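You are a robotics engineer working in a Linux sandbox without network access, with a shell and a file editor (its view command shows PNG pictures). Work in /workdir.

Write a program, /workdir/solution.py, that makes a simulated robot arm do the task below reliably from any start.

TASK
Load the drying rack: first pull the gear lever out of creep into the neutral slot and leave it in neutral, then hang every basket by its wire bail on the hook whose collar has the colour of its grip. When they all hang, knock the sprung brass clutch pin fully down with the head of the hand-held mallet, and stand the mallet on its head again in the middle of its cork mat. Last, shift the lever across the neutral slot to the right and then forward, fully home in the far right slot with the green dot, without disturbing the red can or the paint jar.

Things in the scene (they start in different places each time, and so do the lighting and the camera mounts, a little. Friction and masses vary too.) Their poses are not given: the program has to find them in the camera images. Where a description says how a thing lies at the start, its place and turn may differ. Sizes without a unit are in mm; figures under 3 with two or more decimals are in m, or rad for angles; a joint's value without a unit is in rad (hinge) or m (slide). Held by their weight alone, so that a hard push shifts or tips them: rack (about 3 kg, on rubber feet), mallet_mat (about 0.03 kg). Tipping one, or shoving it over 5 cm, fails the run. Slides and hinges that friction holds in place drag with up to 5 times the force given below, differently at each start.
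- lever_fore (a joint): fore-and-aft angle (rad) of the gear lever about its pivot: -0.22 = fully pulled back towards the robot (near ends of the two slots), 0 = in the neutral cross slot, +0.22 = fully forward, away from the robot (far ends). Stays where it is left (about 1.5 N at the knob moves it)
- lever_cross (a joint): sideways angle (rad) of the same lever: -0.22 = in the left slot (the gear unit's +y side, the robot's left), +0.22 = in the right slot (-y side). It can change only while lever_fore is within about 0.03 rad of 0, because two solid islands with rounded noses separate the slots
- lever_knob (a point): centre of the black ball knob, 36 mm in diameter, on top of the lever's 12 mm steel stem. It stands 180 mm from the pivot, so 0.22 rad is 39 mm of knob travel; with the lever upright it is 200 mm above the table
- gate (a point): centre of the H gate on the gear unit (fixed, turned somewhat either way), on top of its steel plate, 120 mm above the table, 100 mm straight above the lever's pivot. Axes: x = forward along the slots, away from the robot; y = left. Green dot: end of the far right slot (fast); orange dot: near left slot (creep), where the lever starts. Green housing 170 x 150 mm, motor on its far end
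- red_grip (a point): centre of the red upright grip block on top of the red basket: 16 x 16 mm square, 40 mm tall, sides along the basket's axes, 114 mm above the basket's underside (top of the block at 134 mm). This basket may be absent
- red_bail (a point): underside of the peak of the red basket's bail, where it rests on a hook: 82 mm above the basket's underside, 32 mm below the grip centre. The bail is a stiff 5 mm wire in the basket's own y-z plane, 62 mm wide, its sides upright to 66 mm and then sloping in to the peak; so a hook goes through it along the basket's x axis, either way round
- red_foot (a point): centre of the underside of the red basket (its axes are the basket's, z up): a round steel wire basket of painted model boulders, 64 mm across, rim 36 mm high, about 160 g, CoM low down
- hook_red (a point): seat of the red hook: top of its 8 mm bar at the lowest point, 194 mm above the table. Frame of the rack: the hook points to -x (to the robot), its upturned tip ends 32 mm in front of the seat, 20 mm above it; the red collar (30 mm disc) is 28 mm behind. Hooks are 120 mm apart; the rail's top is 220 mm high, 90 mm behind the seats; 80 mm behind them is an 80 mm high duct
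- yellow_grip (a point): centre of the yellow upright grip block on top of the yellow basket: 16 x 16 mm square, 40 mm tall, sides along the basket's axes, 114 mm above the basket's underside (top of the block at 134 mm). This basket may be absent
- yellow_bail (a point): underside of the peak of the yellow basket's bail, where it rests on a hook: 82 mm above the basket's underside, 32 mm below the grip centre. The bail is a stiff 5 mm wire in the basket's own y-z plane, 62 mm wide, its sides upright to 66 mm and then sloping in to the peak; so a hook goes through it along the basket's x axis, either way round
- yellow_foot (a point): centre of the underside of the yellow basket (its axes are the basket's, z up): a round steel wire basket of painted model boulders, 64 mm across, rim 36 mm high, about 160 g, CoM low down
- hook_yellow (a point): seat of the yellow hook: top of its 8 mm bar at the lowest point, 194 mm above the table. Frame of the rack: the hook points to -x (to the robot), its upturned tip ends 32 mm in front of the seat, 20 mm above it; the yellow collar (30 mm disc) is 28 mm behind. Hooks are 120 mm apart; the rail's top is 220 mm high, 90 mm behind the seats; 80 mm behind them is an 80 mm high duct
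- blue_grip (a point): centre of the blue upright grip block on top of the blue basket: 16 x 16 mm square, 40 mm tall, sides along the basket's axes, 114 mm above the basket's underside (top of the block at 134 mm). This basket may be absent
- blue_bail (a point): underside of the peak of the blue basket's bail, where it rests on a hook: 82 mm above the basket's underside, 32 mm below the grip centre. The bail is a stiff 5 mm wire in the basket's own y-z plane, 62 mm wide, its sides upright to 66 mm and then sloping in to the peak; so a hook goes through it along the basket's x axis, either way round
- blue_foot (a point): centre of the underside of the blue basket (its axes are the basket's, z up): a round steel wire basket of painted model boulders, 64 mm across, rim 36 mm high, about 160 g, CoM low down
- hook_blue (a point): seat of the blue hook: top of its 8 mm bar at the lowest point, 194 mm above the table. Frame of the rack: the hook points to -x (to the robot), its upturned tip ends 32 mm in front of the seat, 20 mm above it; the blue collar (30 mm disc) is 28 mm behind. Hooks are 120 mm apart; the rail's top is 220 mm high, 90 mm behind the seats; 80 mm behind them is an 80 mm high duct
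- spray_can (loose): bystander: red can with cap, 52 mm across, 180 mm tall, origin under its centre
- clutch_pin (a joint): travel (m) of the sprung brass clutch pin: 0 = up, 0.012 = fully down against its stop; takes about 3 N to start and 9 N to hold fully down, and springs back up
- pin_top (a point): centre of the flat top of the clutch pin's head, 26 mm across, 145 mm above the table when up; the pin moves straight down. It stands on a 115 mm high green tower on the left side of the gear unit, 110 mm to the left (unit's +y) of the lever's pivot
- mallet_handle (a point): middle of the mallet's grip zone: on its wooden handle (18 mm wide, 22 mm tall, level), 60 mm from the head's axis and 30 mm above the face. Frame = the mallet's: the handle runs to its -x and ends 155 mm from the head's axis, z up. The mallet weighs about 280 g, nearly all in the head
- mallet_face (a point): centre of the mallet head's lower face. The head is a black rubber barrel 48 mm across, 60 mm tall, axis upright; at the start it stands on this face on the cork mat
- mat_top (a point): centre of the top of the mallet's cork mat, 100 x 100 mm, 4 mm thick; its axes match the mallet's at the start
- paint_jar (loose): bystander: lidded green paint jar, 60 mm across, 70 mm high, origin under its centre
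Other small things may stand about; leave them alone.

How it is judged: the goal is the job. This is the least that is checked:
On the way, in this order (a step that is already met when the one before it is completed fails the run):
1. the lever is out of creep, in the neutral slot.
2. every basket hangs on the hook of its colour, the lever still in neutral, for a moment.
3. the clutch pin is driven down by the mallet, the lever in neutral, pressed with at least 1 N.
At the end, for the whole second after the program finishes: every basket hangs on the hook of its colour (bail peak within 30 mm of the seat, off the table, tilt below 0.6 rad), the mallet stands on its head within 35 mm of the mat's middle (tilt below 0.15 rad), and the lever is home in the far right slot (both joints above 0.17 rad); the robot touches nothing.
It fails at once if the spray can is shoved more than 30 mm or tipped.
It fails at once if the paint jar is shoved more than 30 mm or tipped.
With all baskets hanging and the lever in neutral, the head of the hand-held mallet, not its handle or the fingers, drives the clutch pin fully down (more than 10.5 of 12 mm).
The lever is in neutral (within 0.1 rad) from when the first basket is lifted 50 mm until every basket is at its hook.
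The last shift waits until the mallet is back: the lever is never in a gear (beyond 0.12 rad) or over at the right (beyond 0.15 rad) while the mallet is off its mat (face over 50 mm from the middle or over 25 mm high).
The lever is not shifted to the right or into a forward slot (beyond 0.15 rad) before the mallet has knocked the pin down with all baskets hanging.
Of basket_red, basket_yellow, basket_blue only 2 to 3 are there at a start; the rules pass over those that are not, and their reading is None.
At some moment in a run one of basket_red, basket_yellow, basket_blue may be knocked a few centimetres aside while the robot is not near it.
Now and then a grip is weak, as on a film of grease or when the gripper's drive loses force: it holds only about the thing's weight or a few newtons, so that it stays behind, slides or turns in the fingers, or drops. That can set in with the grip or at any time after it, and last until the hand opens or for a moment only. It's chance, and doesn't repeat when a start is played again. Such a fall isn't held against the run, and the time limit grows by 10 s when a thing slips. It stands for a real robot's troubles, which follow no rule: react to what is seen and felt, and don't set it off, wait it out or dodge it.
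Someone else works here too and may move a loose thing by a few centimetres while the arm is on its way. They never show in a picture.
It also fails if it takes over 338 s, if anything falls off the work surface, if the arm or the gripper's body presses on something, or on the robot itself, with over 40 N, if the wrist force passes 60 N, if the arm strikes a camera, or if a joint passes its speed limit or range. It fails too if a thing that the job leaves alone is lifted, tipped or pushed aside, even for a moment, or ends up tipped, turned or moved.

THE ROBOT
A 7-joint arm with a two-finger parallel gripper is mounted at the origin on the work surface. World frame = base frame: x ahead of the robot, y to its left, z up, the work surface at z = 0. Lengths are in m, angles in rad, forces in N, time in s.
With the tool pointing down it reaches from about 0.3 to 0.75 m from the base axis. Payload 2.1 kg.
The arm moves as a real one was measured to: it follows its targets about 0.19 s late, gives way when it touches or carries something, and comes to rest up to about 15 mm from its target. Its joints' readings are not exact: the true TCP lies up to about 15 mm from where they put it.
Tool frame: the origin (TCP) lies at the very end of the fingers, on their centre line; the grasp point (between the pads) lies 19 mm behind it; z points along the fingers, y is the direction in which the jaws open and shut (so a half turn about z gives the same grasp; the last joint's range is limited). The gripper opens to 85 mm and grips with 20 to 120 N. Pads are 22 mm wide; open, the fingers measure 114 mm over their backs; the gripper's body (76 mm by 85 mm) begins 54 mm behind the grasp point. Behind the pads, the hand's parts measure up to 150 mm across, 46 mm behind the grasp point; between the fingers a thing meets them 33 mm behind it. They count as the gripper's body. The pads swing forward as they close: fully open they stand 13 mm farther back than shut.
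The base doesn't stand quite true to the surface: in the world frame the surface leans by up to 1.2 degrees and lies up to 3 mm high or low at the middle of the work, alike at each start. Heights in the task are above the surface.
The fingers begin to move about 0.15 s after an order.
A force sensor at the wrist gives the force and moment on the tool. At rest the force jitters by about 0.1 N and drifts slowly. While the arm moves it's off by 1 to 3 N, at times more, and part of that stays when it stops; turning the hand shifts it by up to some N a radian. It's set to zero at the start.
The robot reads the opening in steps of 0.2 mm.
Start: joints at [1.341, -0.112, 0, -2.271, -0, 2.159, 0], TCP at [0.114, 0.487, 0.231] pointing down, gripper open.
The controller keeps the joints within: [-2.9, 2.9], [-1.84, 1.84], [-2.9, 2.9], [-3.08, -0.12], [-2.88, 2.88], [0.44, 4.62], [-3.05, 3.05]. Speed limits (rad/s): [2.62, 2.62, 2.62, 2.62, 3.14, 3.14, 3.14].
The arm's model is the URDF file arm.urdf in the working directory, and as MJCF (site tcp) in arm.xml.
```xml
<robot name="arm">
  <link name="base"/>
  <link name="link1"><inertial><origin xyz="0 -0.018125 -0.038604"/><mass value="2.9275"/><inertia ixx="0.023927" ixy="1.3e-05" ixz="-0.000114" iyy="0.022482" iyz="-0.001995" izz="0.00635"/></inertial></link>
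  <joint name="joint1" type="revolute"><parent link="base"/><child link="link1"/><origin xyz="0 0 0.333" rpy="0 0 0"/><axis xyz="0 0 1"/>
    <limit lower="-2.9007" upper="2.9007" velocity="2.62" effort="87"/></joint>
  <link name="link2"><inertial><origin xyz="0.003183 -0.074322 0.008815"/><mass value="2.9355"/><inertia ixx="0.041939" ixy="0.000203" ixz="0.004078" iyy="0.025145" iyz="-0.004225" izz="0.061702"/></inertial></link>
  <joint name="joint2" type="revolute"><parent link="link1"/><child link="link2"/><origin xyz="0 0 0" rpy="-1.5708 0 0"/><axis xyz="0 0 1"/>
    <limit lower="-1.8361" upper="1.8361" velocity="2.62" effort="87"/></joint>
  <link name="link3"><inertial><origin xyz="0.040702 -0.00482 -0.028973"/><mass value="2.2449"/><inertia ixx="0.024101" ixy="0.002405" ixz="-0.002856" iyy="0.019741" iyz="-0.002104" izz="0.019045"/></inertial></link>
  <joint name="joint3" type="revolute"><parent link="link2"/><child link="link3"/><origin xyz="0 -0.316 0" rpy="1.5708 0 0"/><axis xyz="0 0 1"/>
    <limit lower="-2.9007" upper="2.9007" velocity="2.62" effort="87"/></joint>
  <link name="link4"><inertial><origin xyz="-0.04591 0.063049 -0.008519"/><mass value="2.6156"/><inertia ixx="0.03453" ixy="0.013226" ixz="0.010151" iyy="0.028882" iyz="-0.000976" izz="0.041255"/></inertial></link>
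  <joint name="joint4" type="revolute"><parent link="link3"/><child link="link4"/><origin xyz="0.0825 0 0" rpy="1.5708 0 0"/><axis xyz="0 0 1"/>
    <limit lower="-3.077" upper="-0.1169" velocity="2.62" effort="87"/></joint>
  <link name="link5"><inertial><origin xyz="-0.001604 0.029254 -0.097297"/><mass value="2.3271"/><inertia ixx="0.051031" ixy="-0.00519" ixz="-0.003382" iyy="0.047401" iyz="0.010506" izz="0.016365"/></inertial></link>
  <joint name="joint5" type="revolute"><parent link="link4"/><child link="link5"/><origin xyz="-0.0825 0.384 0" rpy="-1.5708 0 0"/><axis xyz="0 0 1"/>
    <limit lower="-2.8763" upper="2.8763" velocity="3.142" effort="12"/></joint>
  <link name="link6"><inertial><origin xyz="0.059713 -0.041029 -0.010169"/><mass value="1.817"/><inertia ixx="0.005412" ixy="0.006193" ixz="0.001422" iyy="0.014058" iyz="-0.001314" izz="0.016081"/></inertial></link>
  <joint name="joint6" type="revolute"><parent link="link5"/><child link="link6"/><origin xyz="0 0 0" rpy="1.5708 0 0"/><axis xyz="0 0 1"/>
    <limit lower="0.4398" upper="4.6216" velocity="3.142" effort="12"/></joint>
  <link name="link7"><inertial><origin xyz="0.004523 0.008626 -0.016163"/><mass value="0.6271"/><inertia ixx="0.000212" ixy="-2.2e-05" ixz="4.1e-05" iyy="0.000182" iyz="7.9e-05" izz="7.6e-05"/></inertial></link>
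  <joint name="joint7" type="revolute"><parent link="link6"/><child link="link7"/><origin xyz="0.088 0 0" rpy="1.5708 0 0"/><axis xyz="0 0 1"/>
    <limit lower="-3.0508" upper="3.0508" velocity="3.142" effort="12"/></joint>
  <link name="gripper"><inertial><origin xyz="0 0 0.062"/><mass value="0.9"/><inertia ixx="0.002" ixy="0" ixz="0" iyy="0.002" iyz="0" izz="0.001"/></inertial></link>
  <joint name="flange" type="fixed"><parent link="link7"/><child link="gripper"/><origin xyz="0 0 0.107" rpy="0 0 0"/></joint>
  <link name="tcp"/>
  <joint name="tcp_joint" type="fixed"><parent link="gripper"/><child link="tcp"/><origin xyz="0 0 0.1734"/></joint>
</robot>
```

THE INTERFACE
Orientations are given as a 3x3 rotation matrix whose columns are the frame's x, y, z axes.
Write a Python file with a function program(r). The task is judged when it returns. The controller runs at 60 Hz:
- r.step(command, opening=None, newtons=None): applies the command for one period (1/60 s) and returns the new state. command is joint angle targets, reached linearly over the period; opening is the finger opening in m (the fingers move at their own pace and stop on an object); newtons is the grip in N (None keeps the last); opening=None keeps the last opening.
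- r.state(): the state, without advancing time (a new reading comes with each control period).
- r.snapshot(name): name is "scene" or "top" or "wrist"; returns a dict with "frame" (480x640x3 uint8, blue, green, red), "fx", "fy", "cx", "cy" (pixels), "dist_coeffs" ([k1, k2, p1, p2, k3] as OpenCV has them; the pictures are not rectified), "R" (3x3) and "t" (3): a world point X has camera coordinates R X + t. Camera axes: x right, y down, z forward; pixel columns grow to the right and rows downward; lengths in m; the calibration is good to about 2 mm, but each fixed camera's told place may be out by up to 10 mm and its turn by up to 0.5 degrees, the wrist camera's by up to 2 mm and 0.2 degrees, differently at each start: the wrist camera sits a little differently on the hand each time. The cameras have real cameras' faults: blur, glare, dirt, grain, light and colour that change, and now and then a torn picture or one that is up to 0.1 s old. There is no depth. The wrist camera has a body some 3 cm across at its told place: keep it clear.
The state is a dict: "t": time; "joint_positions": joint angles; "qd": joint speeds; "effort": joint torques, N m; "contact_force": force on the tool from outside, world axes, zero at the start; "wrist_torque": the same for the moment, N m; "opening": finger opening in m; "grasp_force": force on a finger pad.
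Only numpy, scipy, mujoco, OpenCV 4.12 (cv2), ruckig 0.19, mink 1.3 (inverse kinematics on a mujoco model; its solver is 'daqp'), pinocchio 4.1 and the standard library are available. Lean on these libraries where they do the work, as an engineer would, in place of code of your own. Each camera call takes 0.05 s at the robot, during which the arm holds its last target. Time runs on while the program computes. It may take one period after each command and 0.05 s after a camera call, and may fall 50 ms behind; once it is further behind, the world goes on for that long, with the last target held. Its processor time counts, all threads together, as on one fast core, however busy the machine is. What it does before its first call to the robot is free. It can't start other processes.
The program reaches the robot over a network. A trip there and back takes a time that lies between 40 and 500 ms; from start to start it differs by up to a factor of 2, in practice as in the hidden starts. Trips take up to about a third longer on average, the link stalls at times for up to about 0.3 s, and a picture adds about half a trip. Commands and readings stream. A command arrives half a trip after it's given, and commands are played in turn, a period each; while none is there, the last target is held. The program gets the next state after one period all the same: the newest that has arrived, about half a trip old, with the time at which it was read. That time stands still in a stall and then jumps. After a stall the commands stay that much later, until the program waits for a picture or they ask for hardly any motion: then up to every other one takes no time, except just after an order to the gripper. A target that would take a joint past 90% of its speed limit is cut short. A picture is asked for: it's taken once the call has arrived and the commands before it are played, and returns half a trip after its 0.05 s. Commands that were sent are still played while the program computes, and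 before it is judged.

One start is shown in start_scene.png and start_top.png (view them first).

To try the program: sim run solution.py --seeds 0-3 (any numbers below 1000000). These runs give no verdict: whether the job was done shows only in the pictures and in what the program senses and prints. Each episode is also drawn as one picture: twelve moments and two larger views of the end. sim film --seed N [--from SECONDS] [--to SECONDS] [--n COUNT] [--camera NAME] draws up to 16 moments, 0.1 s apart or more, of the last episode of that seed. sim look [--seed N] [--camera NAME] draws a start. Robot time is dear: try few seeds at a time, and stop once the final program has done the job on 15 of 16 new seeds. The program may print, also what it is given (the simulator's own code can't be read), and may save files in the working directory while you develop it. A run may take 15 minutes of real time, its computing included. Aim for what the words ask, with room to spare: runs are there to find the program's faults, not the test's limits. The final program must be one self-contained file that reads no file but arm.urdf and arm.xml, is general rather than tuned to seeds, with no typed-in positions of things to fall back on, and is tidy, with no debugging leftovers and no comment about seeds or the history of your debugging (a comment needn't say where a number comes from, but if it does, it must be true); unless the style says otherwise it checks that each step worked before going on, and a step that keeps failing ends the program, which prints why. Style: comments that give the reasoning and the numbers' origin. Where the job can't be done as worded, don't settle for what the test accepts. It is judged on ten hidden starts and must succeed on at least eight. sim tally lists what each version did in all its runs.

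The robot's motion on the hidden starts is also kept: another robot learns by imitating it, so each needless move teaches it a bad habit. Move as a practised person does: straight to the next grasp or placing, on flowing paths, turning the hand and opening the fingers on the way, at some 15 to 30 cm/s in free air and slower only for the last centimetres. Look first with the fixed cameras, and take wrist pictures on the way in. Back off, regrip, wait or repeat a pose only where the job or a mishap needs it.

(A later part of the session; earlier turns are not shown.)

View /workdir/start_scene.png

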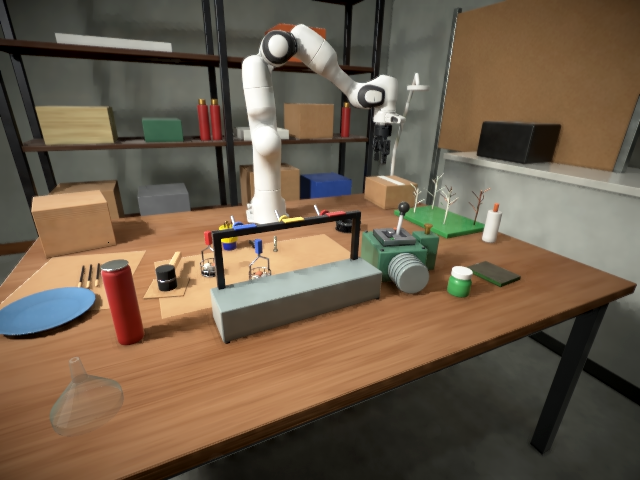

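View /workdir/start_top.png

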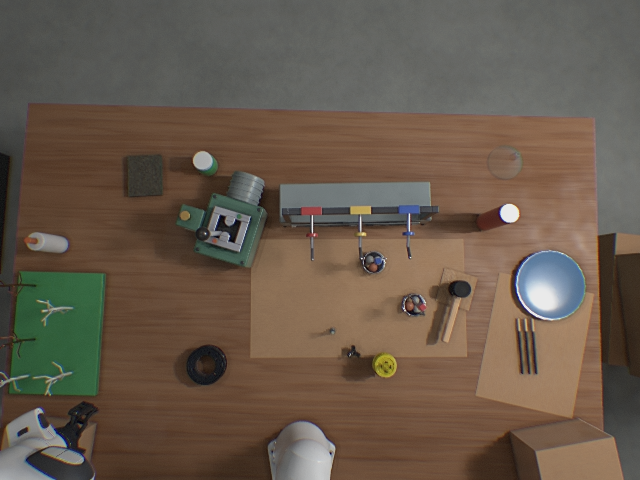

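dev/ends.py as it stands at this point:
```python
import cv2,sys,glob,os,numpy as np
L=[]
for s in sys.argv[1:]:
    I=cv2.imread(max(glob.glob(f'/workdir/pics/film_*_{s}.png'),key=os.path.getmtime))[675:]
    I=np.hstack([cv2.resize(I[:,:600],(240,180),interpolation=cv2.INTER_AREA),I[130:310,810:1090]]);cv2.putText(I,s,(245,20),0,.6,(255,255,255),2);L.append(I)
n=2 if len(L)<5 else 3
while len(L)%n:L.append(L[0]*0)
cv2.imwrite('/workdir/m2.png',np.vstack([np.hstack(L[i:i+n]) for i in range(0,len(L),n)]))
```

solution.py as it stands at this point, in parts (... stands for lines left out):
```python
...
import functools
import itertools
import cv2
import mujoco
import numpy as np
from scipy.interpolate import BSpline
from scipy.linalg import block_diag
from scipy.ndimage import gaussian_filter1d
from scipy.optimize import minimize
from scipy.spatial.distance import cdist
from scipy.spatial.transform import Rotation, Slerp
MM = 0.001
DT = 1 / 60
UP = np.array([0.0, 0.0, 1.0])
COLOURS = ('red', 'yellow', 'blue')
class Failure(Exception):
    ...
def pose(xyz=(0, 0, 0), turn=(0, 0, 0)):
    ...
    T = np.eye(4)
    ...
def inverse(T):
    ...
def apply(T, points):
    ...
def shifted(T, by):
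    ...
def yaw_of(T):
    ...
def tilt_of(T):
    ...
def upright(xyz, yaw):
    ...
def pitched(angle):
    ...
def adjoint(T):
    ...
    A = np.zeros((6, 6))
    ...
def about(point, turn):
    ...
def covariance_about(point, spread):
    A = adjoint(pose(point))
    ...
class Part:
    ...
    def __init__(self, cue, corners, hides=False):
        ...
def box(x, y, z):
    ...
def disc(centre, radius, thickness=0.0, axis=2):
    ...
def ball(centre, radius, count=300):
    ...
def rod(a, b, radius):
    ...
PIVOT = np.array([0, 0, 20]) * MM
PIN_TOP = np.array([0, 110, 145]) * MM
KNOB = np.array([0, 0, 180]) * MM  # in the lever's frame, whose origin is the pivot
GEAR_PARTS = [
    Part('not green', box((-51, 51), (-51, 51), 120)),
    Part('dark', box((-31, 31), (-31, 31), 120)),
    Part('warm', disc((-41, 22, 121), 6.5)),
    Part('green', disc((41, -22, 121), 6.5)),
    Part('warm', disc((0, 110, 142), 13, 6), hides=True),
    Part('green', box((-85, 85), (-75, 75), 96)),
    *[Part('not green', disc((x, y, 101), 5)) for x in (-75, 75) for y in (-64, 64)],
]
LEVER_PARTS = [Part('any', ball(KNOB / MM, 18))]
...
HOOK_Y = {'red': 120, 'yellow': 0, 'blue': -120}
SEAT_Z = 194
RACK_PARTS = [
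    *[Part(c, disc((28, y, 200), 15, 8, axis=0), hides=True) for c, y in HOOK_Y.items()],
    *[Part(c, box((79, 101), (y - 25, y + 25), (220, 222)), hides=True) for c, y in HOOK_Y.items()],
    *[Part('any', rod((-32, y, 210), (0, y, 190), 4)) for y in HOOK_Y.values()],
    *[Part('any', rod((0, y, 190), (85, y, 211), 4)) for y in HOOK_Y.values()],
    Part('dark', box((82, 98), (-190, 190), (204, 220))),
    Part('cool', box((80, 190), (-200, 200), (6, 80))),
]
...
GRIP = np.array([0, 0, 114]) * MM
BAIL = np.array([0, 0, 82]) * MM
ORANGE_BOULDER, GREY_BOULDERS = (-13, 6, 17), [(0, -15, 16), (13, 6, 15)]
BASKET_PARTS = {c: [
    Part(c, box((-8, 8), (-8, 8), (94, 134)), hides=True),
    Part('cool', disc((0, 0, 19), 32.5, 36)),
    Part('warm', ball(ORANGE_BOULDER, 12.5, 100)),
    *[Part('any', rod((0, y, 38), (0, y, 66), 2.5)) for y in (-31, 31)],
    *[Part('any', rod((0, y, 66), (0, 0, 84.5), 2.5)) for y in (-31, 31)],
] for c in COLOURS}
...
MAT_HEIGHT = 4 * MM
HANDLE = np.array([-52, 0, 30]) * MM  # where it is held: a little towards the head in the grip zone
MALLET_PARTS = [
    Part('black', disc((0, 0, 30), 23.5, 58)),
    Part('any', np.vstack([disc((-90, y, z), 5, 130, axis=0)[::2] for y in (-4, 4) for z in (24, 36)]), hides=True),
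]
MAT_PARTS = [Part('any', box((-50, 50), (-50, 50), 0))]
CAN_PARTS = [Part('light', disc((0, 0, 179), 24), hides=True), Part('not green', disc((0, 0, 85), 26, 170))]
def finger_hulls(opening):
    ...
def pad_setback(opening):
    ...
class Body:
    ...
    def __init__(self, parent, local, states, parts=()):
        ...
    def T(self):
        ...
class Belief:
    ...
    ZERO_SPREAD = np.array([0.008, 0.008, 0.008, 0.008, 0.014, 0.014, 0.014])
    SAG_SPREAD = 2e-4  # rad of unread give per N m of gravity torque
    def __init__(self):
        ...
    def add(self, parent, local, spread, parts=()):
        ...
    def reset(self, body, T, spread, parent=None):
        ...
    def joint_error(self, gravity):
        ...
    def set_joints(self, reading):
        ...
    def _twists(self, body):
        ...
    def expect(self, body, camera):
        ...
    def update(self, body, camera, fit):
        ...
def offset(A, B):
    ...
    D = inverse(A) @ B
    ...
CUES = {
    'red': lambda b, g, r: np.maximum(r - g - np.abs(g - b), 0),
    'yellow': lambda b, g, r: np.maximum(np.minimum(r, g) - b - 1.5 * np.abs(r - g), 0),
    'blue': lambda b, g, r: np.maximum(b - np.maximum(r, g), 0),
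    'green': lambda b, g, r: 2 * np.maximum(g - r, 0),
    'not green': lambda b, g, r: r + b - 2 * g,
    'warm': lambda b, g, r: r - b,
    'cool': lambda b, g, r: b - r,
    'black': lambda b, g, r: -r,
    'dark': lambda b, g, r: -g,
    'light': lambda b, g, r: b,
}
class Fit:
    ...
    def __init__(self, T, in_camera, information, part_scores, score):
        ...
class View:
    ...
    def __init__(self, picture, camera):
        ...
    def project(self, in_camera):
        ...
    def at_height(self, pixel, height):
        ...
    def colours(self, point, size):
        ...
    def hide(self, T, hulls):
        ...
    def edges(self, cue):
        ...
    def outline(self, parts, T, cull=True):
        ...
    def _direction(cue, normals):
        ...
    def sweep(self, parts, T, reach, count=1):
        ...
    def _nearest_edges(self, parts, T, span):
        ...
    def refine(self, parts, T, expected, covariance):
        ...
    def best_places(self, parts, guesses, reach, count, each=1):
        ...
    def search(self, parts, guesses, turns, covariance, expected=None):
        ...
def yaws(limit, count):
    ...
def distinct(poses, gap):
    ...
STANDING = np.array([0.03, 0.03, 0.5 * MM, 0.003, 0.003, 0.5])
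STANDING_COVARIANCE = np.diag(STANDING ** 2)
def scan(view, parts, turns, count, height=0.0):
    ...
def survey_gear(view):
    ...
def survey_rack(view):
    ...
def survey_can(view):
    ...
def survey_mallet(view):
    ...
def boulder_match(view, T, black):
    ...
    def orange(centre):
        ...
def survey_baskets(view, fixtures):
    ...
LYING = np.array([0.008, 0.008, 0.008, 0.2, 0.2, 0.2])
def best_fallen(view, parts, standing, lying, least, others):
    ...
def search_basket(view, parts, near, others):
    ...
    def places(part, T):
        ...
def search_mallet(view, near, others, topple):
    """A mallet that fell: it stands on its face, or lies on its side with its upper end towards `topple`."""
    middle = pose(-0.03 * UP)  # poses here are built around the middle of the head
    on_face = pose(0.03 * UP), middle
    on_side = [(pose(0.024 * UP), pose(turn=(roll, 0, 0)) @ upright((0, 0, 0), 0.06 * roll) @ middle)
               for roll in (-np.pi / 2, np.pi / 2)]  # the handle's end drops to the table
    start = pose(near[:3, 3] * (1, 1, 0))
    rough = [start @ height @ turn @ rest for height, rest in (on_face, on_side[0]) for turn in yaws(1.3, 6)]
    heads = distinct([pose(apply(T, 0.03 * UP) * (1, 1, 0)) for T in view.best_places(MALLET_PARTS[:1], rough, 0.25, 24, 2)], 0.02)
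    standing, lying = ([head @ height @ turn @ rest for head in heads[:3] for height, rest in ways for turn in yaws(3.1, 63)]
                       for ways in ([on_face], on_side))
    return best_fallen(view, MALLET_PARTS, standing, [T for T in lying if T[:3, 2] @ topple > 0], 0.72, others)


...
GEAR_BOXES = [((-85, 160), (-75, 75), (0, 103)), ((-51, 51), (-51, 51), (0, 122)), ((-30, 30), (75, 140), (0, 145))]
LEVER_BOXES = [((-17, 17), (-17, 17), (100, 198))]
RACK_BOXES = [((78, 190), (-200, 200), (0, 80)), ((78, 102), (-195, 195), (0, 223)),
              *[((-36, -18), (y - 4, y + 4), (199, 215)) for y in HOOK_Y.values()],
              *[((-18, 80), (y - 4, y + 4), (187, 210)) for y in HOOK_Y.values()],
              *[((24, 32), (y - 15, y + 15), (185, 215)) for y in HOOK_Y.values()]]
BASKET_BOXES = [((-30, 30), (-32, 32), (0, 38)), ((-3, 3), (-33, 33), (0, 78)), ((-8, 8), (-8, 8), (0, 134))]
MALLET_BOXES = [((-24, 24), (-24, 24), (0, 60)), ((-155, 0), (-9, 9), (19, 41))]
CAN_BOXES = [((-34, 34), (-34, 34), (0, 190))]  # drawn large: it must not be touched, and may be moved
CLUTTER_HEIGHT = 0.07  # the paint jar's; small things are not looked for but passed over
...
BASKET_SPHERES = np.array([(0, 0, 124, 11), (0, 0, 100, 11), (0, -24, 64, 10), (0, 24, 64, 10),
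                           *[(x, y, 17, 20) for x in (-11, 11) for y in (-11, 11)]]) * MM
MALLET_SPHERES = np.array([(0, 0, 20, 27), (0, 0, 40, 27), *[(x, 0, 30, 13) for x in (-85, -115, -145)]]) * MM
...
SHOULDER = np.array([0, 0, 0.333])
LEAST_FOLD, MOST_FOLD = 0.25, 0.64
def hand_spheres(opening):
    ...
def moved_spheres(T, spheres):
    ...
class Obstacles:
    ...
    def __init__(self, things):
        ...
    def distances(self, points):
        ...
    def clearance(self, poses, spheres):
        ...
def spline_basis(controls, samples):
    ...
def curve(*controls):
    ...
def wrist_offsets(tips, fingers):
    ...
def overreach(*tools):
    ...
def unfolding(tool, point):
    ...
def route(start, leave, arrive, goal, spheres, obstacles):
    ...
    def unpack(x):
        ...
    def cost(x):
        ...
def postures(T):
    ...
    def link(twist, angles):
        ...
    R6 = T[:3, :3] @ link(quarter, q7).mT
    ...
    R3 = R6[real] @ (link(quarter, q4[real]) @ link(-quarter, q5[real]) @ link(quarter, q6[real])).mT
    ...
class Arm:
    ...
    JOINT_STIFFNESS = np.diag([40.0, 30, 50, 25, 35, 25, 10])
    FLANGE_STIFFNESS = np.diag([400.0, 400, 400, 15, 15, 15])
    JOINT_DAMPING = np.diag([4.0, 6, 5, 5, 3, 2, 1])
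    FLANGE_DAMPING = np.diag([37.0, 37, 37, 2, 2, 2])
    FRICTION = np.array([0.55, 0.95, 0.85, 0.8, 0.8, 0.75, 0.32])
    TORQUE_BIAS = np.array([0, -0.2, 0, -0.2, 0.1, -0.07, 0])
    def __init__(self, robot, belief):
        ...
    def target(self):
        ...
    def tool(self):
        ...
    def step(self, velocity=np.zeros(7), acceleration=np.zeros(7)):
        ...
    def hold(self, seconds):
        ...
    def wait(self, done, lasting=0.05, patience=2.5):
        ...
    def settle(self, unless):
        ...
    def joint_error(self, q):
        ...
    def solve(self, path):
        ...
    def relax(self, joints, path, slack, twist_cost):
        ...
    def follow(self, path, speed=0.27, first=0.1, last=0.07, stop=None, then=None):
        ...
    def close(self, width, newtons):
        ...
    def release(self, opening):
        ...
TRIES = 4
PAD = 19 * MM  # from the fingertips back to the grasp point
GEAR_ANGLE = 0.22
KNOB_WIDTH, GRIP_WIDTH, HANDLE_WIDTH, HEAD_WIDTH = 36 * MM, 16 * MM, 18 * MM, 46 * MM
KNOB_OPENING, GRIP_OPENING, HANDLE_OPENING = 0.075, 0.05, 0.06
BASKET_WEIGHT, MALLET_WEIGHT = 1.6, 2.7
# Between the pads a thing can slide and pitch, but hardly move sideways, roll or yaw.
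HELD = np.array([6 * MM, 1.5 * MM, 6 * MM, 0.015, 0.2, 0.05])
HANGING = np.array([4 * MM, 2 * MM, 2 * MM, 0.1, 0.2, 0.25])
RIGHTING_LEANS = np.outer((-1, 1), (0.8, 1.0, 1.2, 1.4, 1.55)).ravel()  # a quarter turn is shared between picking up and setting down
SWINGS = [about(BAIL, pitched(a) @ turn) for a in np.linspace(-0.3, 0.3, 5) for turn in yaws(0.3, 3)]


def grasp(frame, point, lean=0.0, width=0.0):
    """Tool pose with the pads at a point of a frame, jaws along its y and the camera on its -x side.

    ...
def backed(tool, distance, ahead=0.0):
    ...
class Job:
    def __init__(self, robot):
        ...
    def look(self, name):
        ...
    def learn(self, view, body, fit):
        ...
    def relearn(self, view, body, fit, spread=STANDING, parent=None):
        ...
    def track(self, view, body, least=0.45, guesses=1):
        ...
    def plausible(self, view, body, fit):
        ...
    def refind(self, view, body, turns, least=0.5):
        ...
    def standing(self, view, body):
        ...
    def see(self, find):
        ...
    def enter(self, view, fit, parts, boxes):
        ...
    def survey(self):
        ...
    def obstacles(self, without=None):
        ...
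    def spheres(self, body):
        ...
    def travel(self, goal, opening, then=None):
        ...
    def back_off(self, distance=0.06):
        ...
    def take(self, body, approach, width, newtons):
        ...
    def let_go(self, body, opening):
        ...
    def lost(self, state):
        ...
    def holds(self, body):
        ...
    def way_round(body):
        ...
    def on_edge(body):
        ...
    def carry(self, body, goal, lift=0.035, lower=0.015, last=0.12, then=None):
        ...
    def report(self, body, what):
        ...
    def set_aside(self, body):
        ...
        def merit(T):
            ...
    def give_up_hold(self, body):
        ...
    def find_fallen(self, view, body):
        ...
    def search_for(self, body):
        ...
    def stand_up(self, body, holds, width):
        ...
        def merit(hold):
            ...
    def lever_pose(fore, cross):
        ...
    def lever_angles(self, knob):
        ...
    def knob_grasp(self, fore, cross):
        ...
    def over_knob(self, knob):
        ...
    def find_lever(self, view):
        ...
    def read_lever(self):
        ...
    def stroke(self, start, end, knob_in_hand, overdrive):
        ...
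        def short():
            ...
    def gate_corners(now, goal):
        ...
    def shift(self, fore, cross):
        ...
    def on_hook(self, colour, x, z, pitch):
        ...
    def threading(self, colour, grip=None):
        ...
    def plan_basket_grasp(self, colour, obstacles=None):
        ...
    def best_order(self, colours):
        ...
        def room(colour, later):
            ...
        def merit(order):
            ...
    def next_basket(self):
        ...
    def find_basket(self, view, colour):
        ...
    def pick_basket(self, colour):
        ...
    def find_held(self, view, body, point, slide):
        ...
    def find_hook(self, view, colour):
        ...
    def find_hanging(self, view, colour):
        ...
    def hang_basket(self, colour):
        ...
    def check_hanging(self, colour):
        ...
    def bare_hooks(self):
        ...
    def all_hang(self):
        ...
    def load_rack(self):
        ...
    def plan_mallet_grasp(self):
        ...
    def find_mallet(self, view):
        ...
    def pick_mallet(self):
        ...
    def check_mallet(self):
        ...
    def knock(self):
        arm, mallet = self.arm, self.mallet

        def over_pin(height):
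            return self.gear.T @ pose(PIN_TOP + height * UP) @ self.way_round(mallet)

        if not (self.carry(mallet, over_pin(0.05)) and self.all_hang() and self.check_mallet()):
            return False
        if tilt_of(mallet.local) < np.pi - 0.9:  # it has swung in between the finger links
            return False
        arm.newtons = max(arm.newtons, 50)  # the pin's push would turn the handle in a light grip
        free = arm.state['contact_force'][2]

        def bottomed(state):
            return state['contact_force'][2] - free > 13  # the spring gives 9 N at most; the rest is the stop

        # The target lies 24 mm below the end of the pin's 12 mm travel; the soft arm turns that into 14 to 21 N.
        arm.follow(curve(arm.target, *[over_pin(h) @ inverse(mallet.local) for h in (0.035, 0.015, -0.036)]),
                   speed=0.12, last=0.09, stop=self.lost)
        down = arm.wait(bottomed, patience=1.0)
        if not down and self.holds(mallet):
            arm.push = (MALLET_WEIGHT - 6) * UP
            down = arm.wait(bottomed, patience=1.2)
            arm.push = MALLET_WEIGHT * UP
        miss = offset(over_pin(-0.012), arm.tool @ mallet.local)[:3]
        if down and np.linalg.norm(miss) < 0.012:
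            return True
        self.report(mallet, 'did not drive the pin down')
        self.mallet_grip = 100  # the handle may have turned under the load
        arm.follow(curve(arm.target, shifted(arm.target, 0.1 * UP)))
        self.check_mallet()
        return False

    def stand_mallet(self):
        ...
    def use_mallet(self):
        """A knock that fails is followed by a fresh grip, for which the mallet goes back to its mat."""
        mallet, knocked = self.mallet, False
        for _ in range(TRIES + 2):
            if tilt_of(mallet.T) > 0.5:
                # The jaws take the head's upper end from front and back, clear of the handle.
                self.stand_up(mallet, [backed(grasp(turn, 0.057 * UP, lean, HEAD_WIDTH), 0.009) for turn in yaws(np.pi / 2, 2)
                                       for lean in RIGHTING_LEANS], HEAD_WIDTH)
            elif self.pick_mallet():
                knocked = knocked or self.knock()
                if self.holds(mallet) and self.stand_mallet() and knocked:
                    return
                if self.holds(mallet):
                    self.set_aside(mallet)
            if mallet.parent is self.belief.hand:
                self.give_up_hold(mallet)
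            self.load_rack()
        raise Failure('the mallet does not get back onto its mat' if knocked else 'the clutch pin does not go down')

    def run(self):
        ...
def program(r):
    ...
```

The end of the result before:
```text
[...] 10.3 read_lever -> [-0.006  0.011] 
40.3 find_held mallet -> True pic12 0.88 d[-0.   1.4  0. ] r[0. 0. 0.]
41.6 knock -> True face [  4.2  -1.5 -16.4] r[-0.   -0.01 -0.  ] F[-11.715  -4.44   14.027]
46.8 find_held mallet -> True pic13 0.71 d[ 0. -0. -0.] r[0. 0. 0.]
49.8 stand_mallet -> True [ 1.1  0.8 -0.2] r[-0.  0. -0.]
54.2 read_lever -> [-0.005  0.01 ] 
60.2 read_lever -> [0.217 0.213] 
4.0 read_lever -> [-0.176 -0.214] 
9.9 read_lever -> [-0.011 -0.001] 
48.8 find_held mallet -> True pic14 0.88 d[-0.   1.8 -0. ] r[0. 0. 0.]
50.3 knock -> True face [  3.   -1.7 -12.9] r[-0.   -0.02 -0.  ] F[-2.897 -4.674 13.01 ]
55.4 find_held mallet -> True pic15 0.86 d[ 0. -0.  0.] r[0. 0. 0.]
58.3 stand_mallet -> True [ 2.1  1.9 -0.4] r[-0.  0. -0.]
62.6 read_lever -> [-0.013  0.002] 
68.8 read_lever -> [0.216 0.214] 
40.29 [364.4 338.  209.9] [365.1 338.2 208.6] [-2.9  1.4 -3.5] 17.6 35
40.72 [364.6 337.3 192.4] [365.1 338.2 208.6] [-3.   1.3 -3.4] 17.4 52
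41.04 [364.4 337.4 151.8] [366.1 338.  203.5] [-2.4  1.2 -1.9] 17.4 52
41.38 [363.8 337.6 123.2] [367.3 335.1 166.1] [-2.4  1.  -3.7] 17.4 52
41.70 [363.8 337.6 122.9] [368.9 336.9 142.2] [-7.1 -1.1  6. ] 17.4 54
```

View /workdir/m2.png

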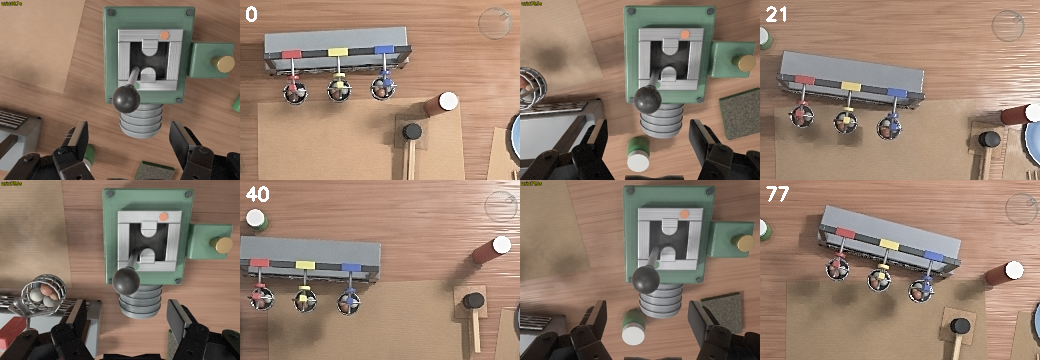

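```bash
cd /workdir; python - <<'E'
exec(open('dev/ed.py').read())
edit('src/g_job.py',("np.linalg.norm(miss) < 0.012:","np.linalg.norm(miss) < 0.016:  # the force comes from the pin and from nothing else"),
("RIGHTING_LEANS = np.outer((-1, 1), (0.8, 1.0, 1.2, 1.4, 1.55)).ravel()  # a quarter turn is shared between picking up and setting down","# The quarter turn that rights a fallen thing is shared between picking it up and setting it down.\nRIGHTING_LEANS = np.outer((-1, 1), (0.8, 1.0, 1.2, 1.4, 1.55)).ravel()"),
("""                self.stand_up(mallet, [backed(grasp(turn, 0.057 * UP, lean, HEAD_WIDTH), 0.009) for turn in yaws(np.pi / 2, 2)
                                       for lean in""","""                self.stand_up(mallet, [backed(grasp(turn, 0.057 * UP, lean, HEAD_WIDTH), 0.009)
                                       for turn in yaws(np.pi / 2, 2) for lean in"""))
edit('src/d_vision.py',("    heads = distinct([pose(apply(T, 0.03 * UP) * (1, 1, 0)) for T in view.best_places(MALLET_PARTS[:1], rough, 0.25, 24, 2)], 0.02)","    dark = view.best_places(MALLET_PARTS[:1], rough, 0.25, 24, 2)\n    heads = distinct([pose(apply(T, 0.03 * UP) * (1, 1, 0)) for T in dark], 0.02)"))
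E
cat src/*.py > solution.py; grep -n -i -E "seed|dbg|debug|todo|open\(" solution.py; sim run solution.py --seeds 200-203 | grep -v -e drawn -e printed: | sed 's/(forces smoothed.*limit)//' | cut -c1-190;  sim run solution.py --seeds 204-207 | grep -v -e drawn -e printed: | sed 's/(forces smoothed.*limit)//' | cut -c1-190; python dev/ends.py $(seq 200 207)
```

```text
seed 200: ran (66.72 s, 3.32 s of it while the program computed)
  peaks : {'wrist_N': 17.78, 'joint_speed': 0.44}
    Done: the baskets hang, the pin was knocked down, the mallet is on its mat and the lever is home.
seed 201: ran (64.47 s, 3.06 s of it while the program computed)
  peaks : {'wrist_N': 15.38, 'joint_speed': 0.44}; upsets: ['basket_blue knocked at 9.0 s']
    Done: the baskets hang, the pin was knocked down, the mallet is on its mat and the lever is home.
seed 202: ran (73.61 s, 3.38 s of it while the program computed)
  peaks : {'wrist_N': 18.33, 'joint_speed': 0.44}; upsets: ['basket_red knocked at 31.9 s']
    Done: the baskets hang, the pin was knocked down, the mallet is on its mat and the lever is home.
seed 203: ran (73.72 s, 3.42 s of it while the program computed)
  peaks : {'wrist_N': 16.46, 'joint_speed': 0.44}; upsets: ['basket_blue knocked at 12.3 s', 'basket_red was moved 23 mm at 23.2 s']
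    Done: the baskets hang, the pin was knocked down, the mallet is on its mat and the lever is home.
4 run
seed 204: ran (65.35 s, 3.06 s of it while the program computed)
  peaks : {'wrist_N': 26.43, 'joint_speed': 0.44}; upsets: ['basket_red knocked at 19.9 s']
    Done: the baskets hang, the pin was knocked down, the mallet is on its mat and the lever is home.
seed 205: ran (72.68 s, 3.25 s of it while the program computed)
  peaks : {'wrist_N': 19.58, 'joint_speed': 0.44}; upsets: ['basket_red was moved 21 mm at 11.0 s', 'basket_red knocked at 11.2 s']
    Done: the baskets hang, the pin was knocked down, the mallet is on its mat and the lever is home.
seed 206: ran (65.8 s, 3.12 s of it while the program computed)
  peaks : {'wrist_N': 24.1, 'joint_speed': 0.44}; upsets: ['basket_red was moved 22 mm at 13.1 s', 'basket_yellow knocked at 50.1 s']
    Done: the baskets hang, the pin was knocked down, the mallet is on its mat and the lever is home.
seed 207: ran (79.07 s, 3.56 s of it while the program computed)
  peaks : {'wrist_N': 16.77, 'joint_speed': 0.46}; upsets: ['basket_red was moved 16 mm at 12.4 s', 'basket_yellow knocked at 45.1 s']
    Done: the baskets hang, the pin was knocked down, the mallet is on its mat and the lever is home.
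4 run
```

View /workdir/m2.png

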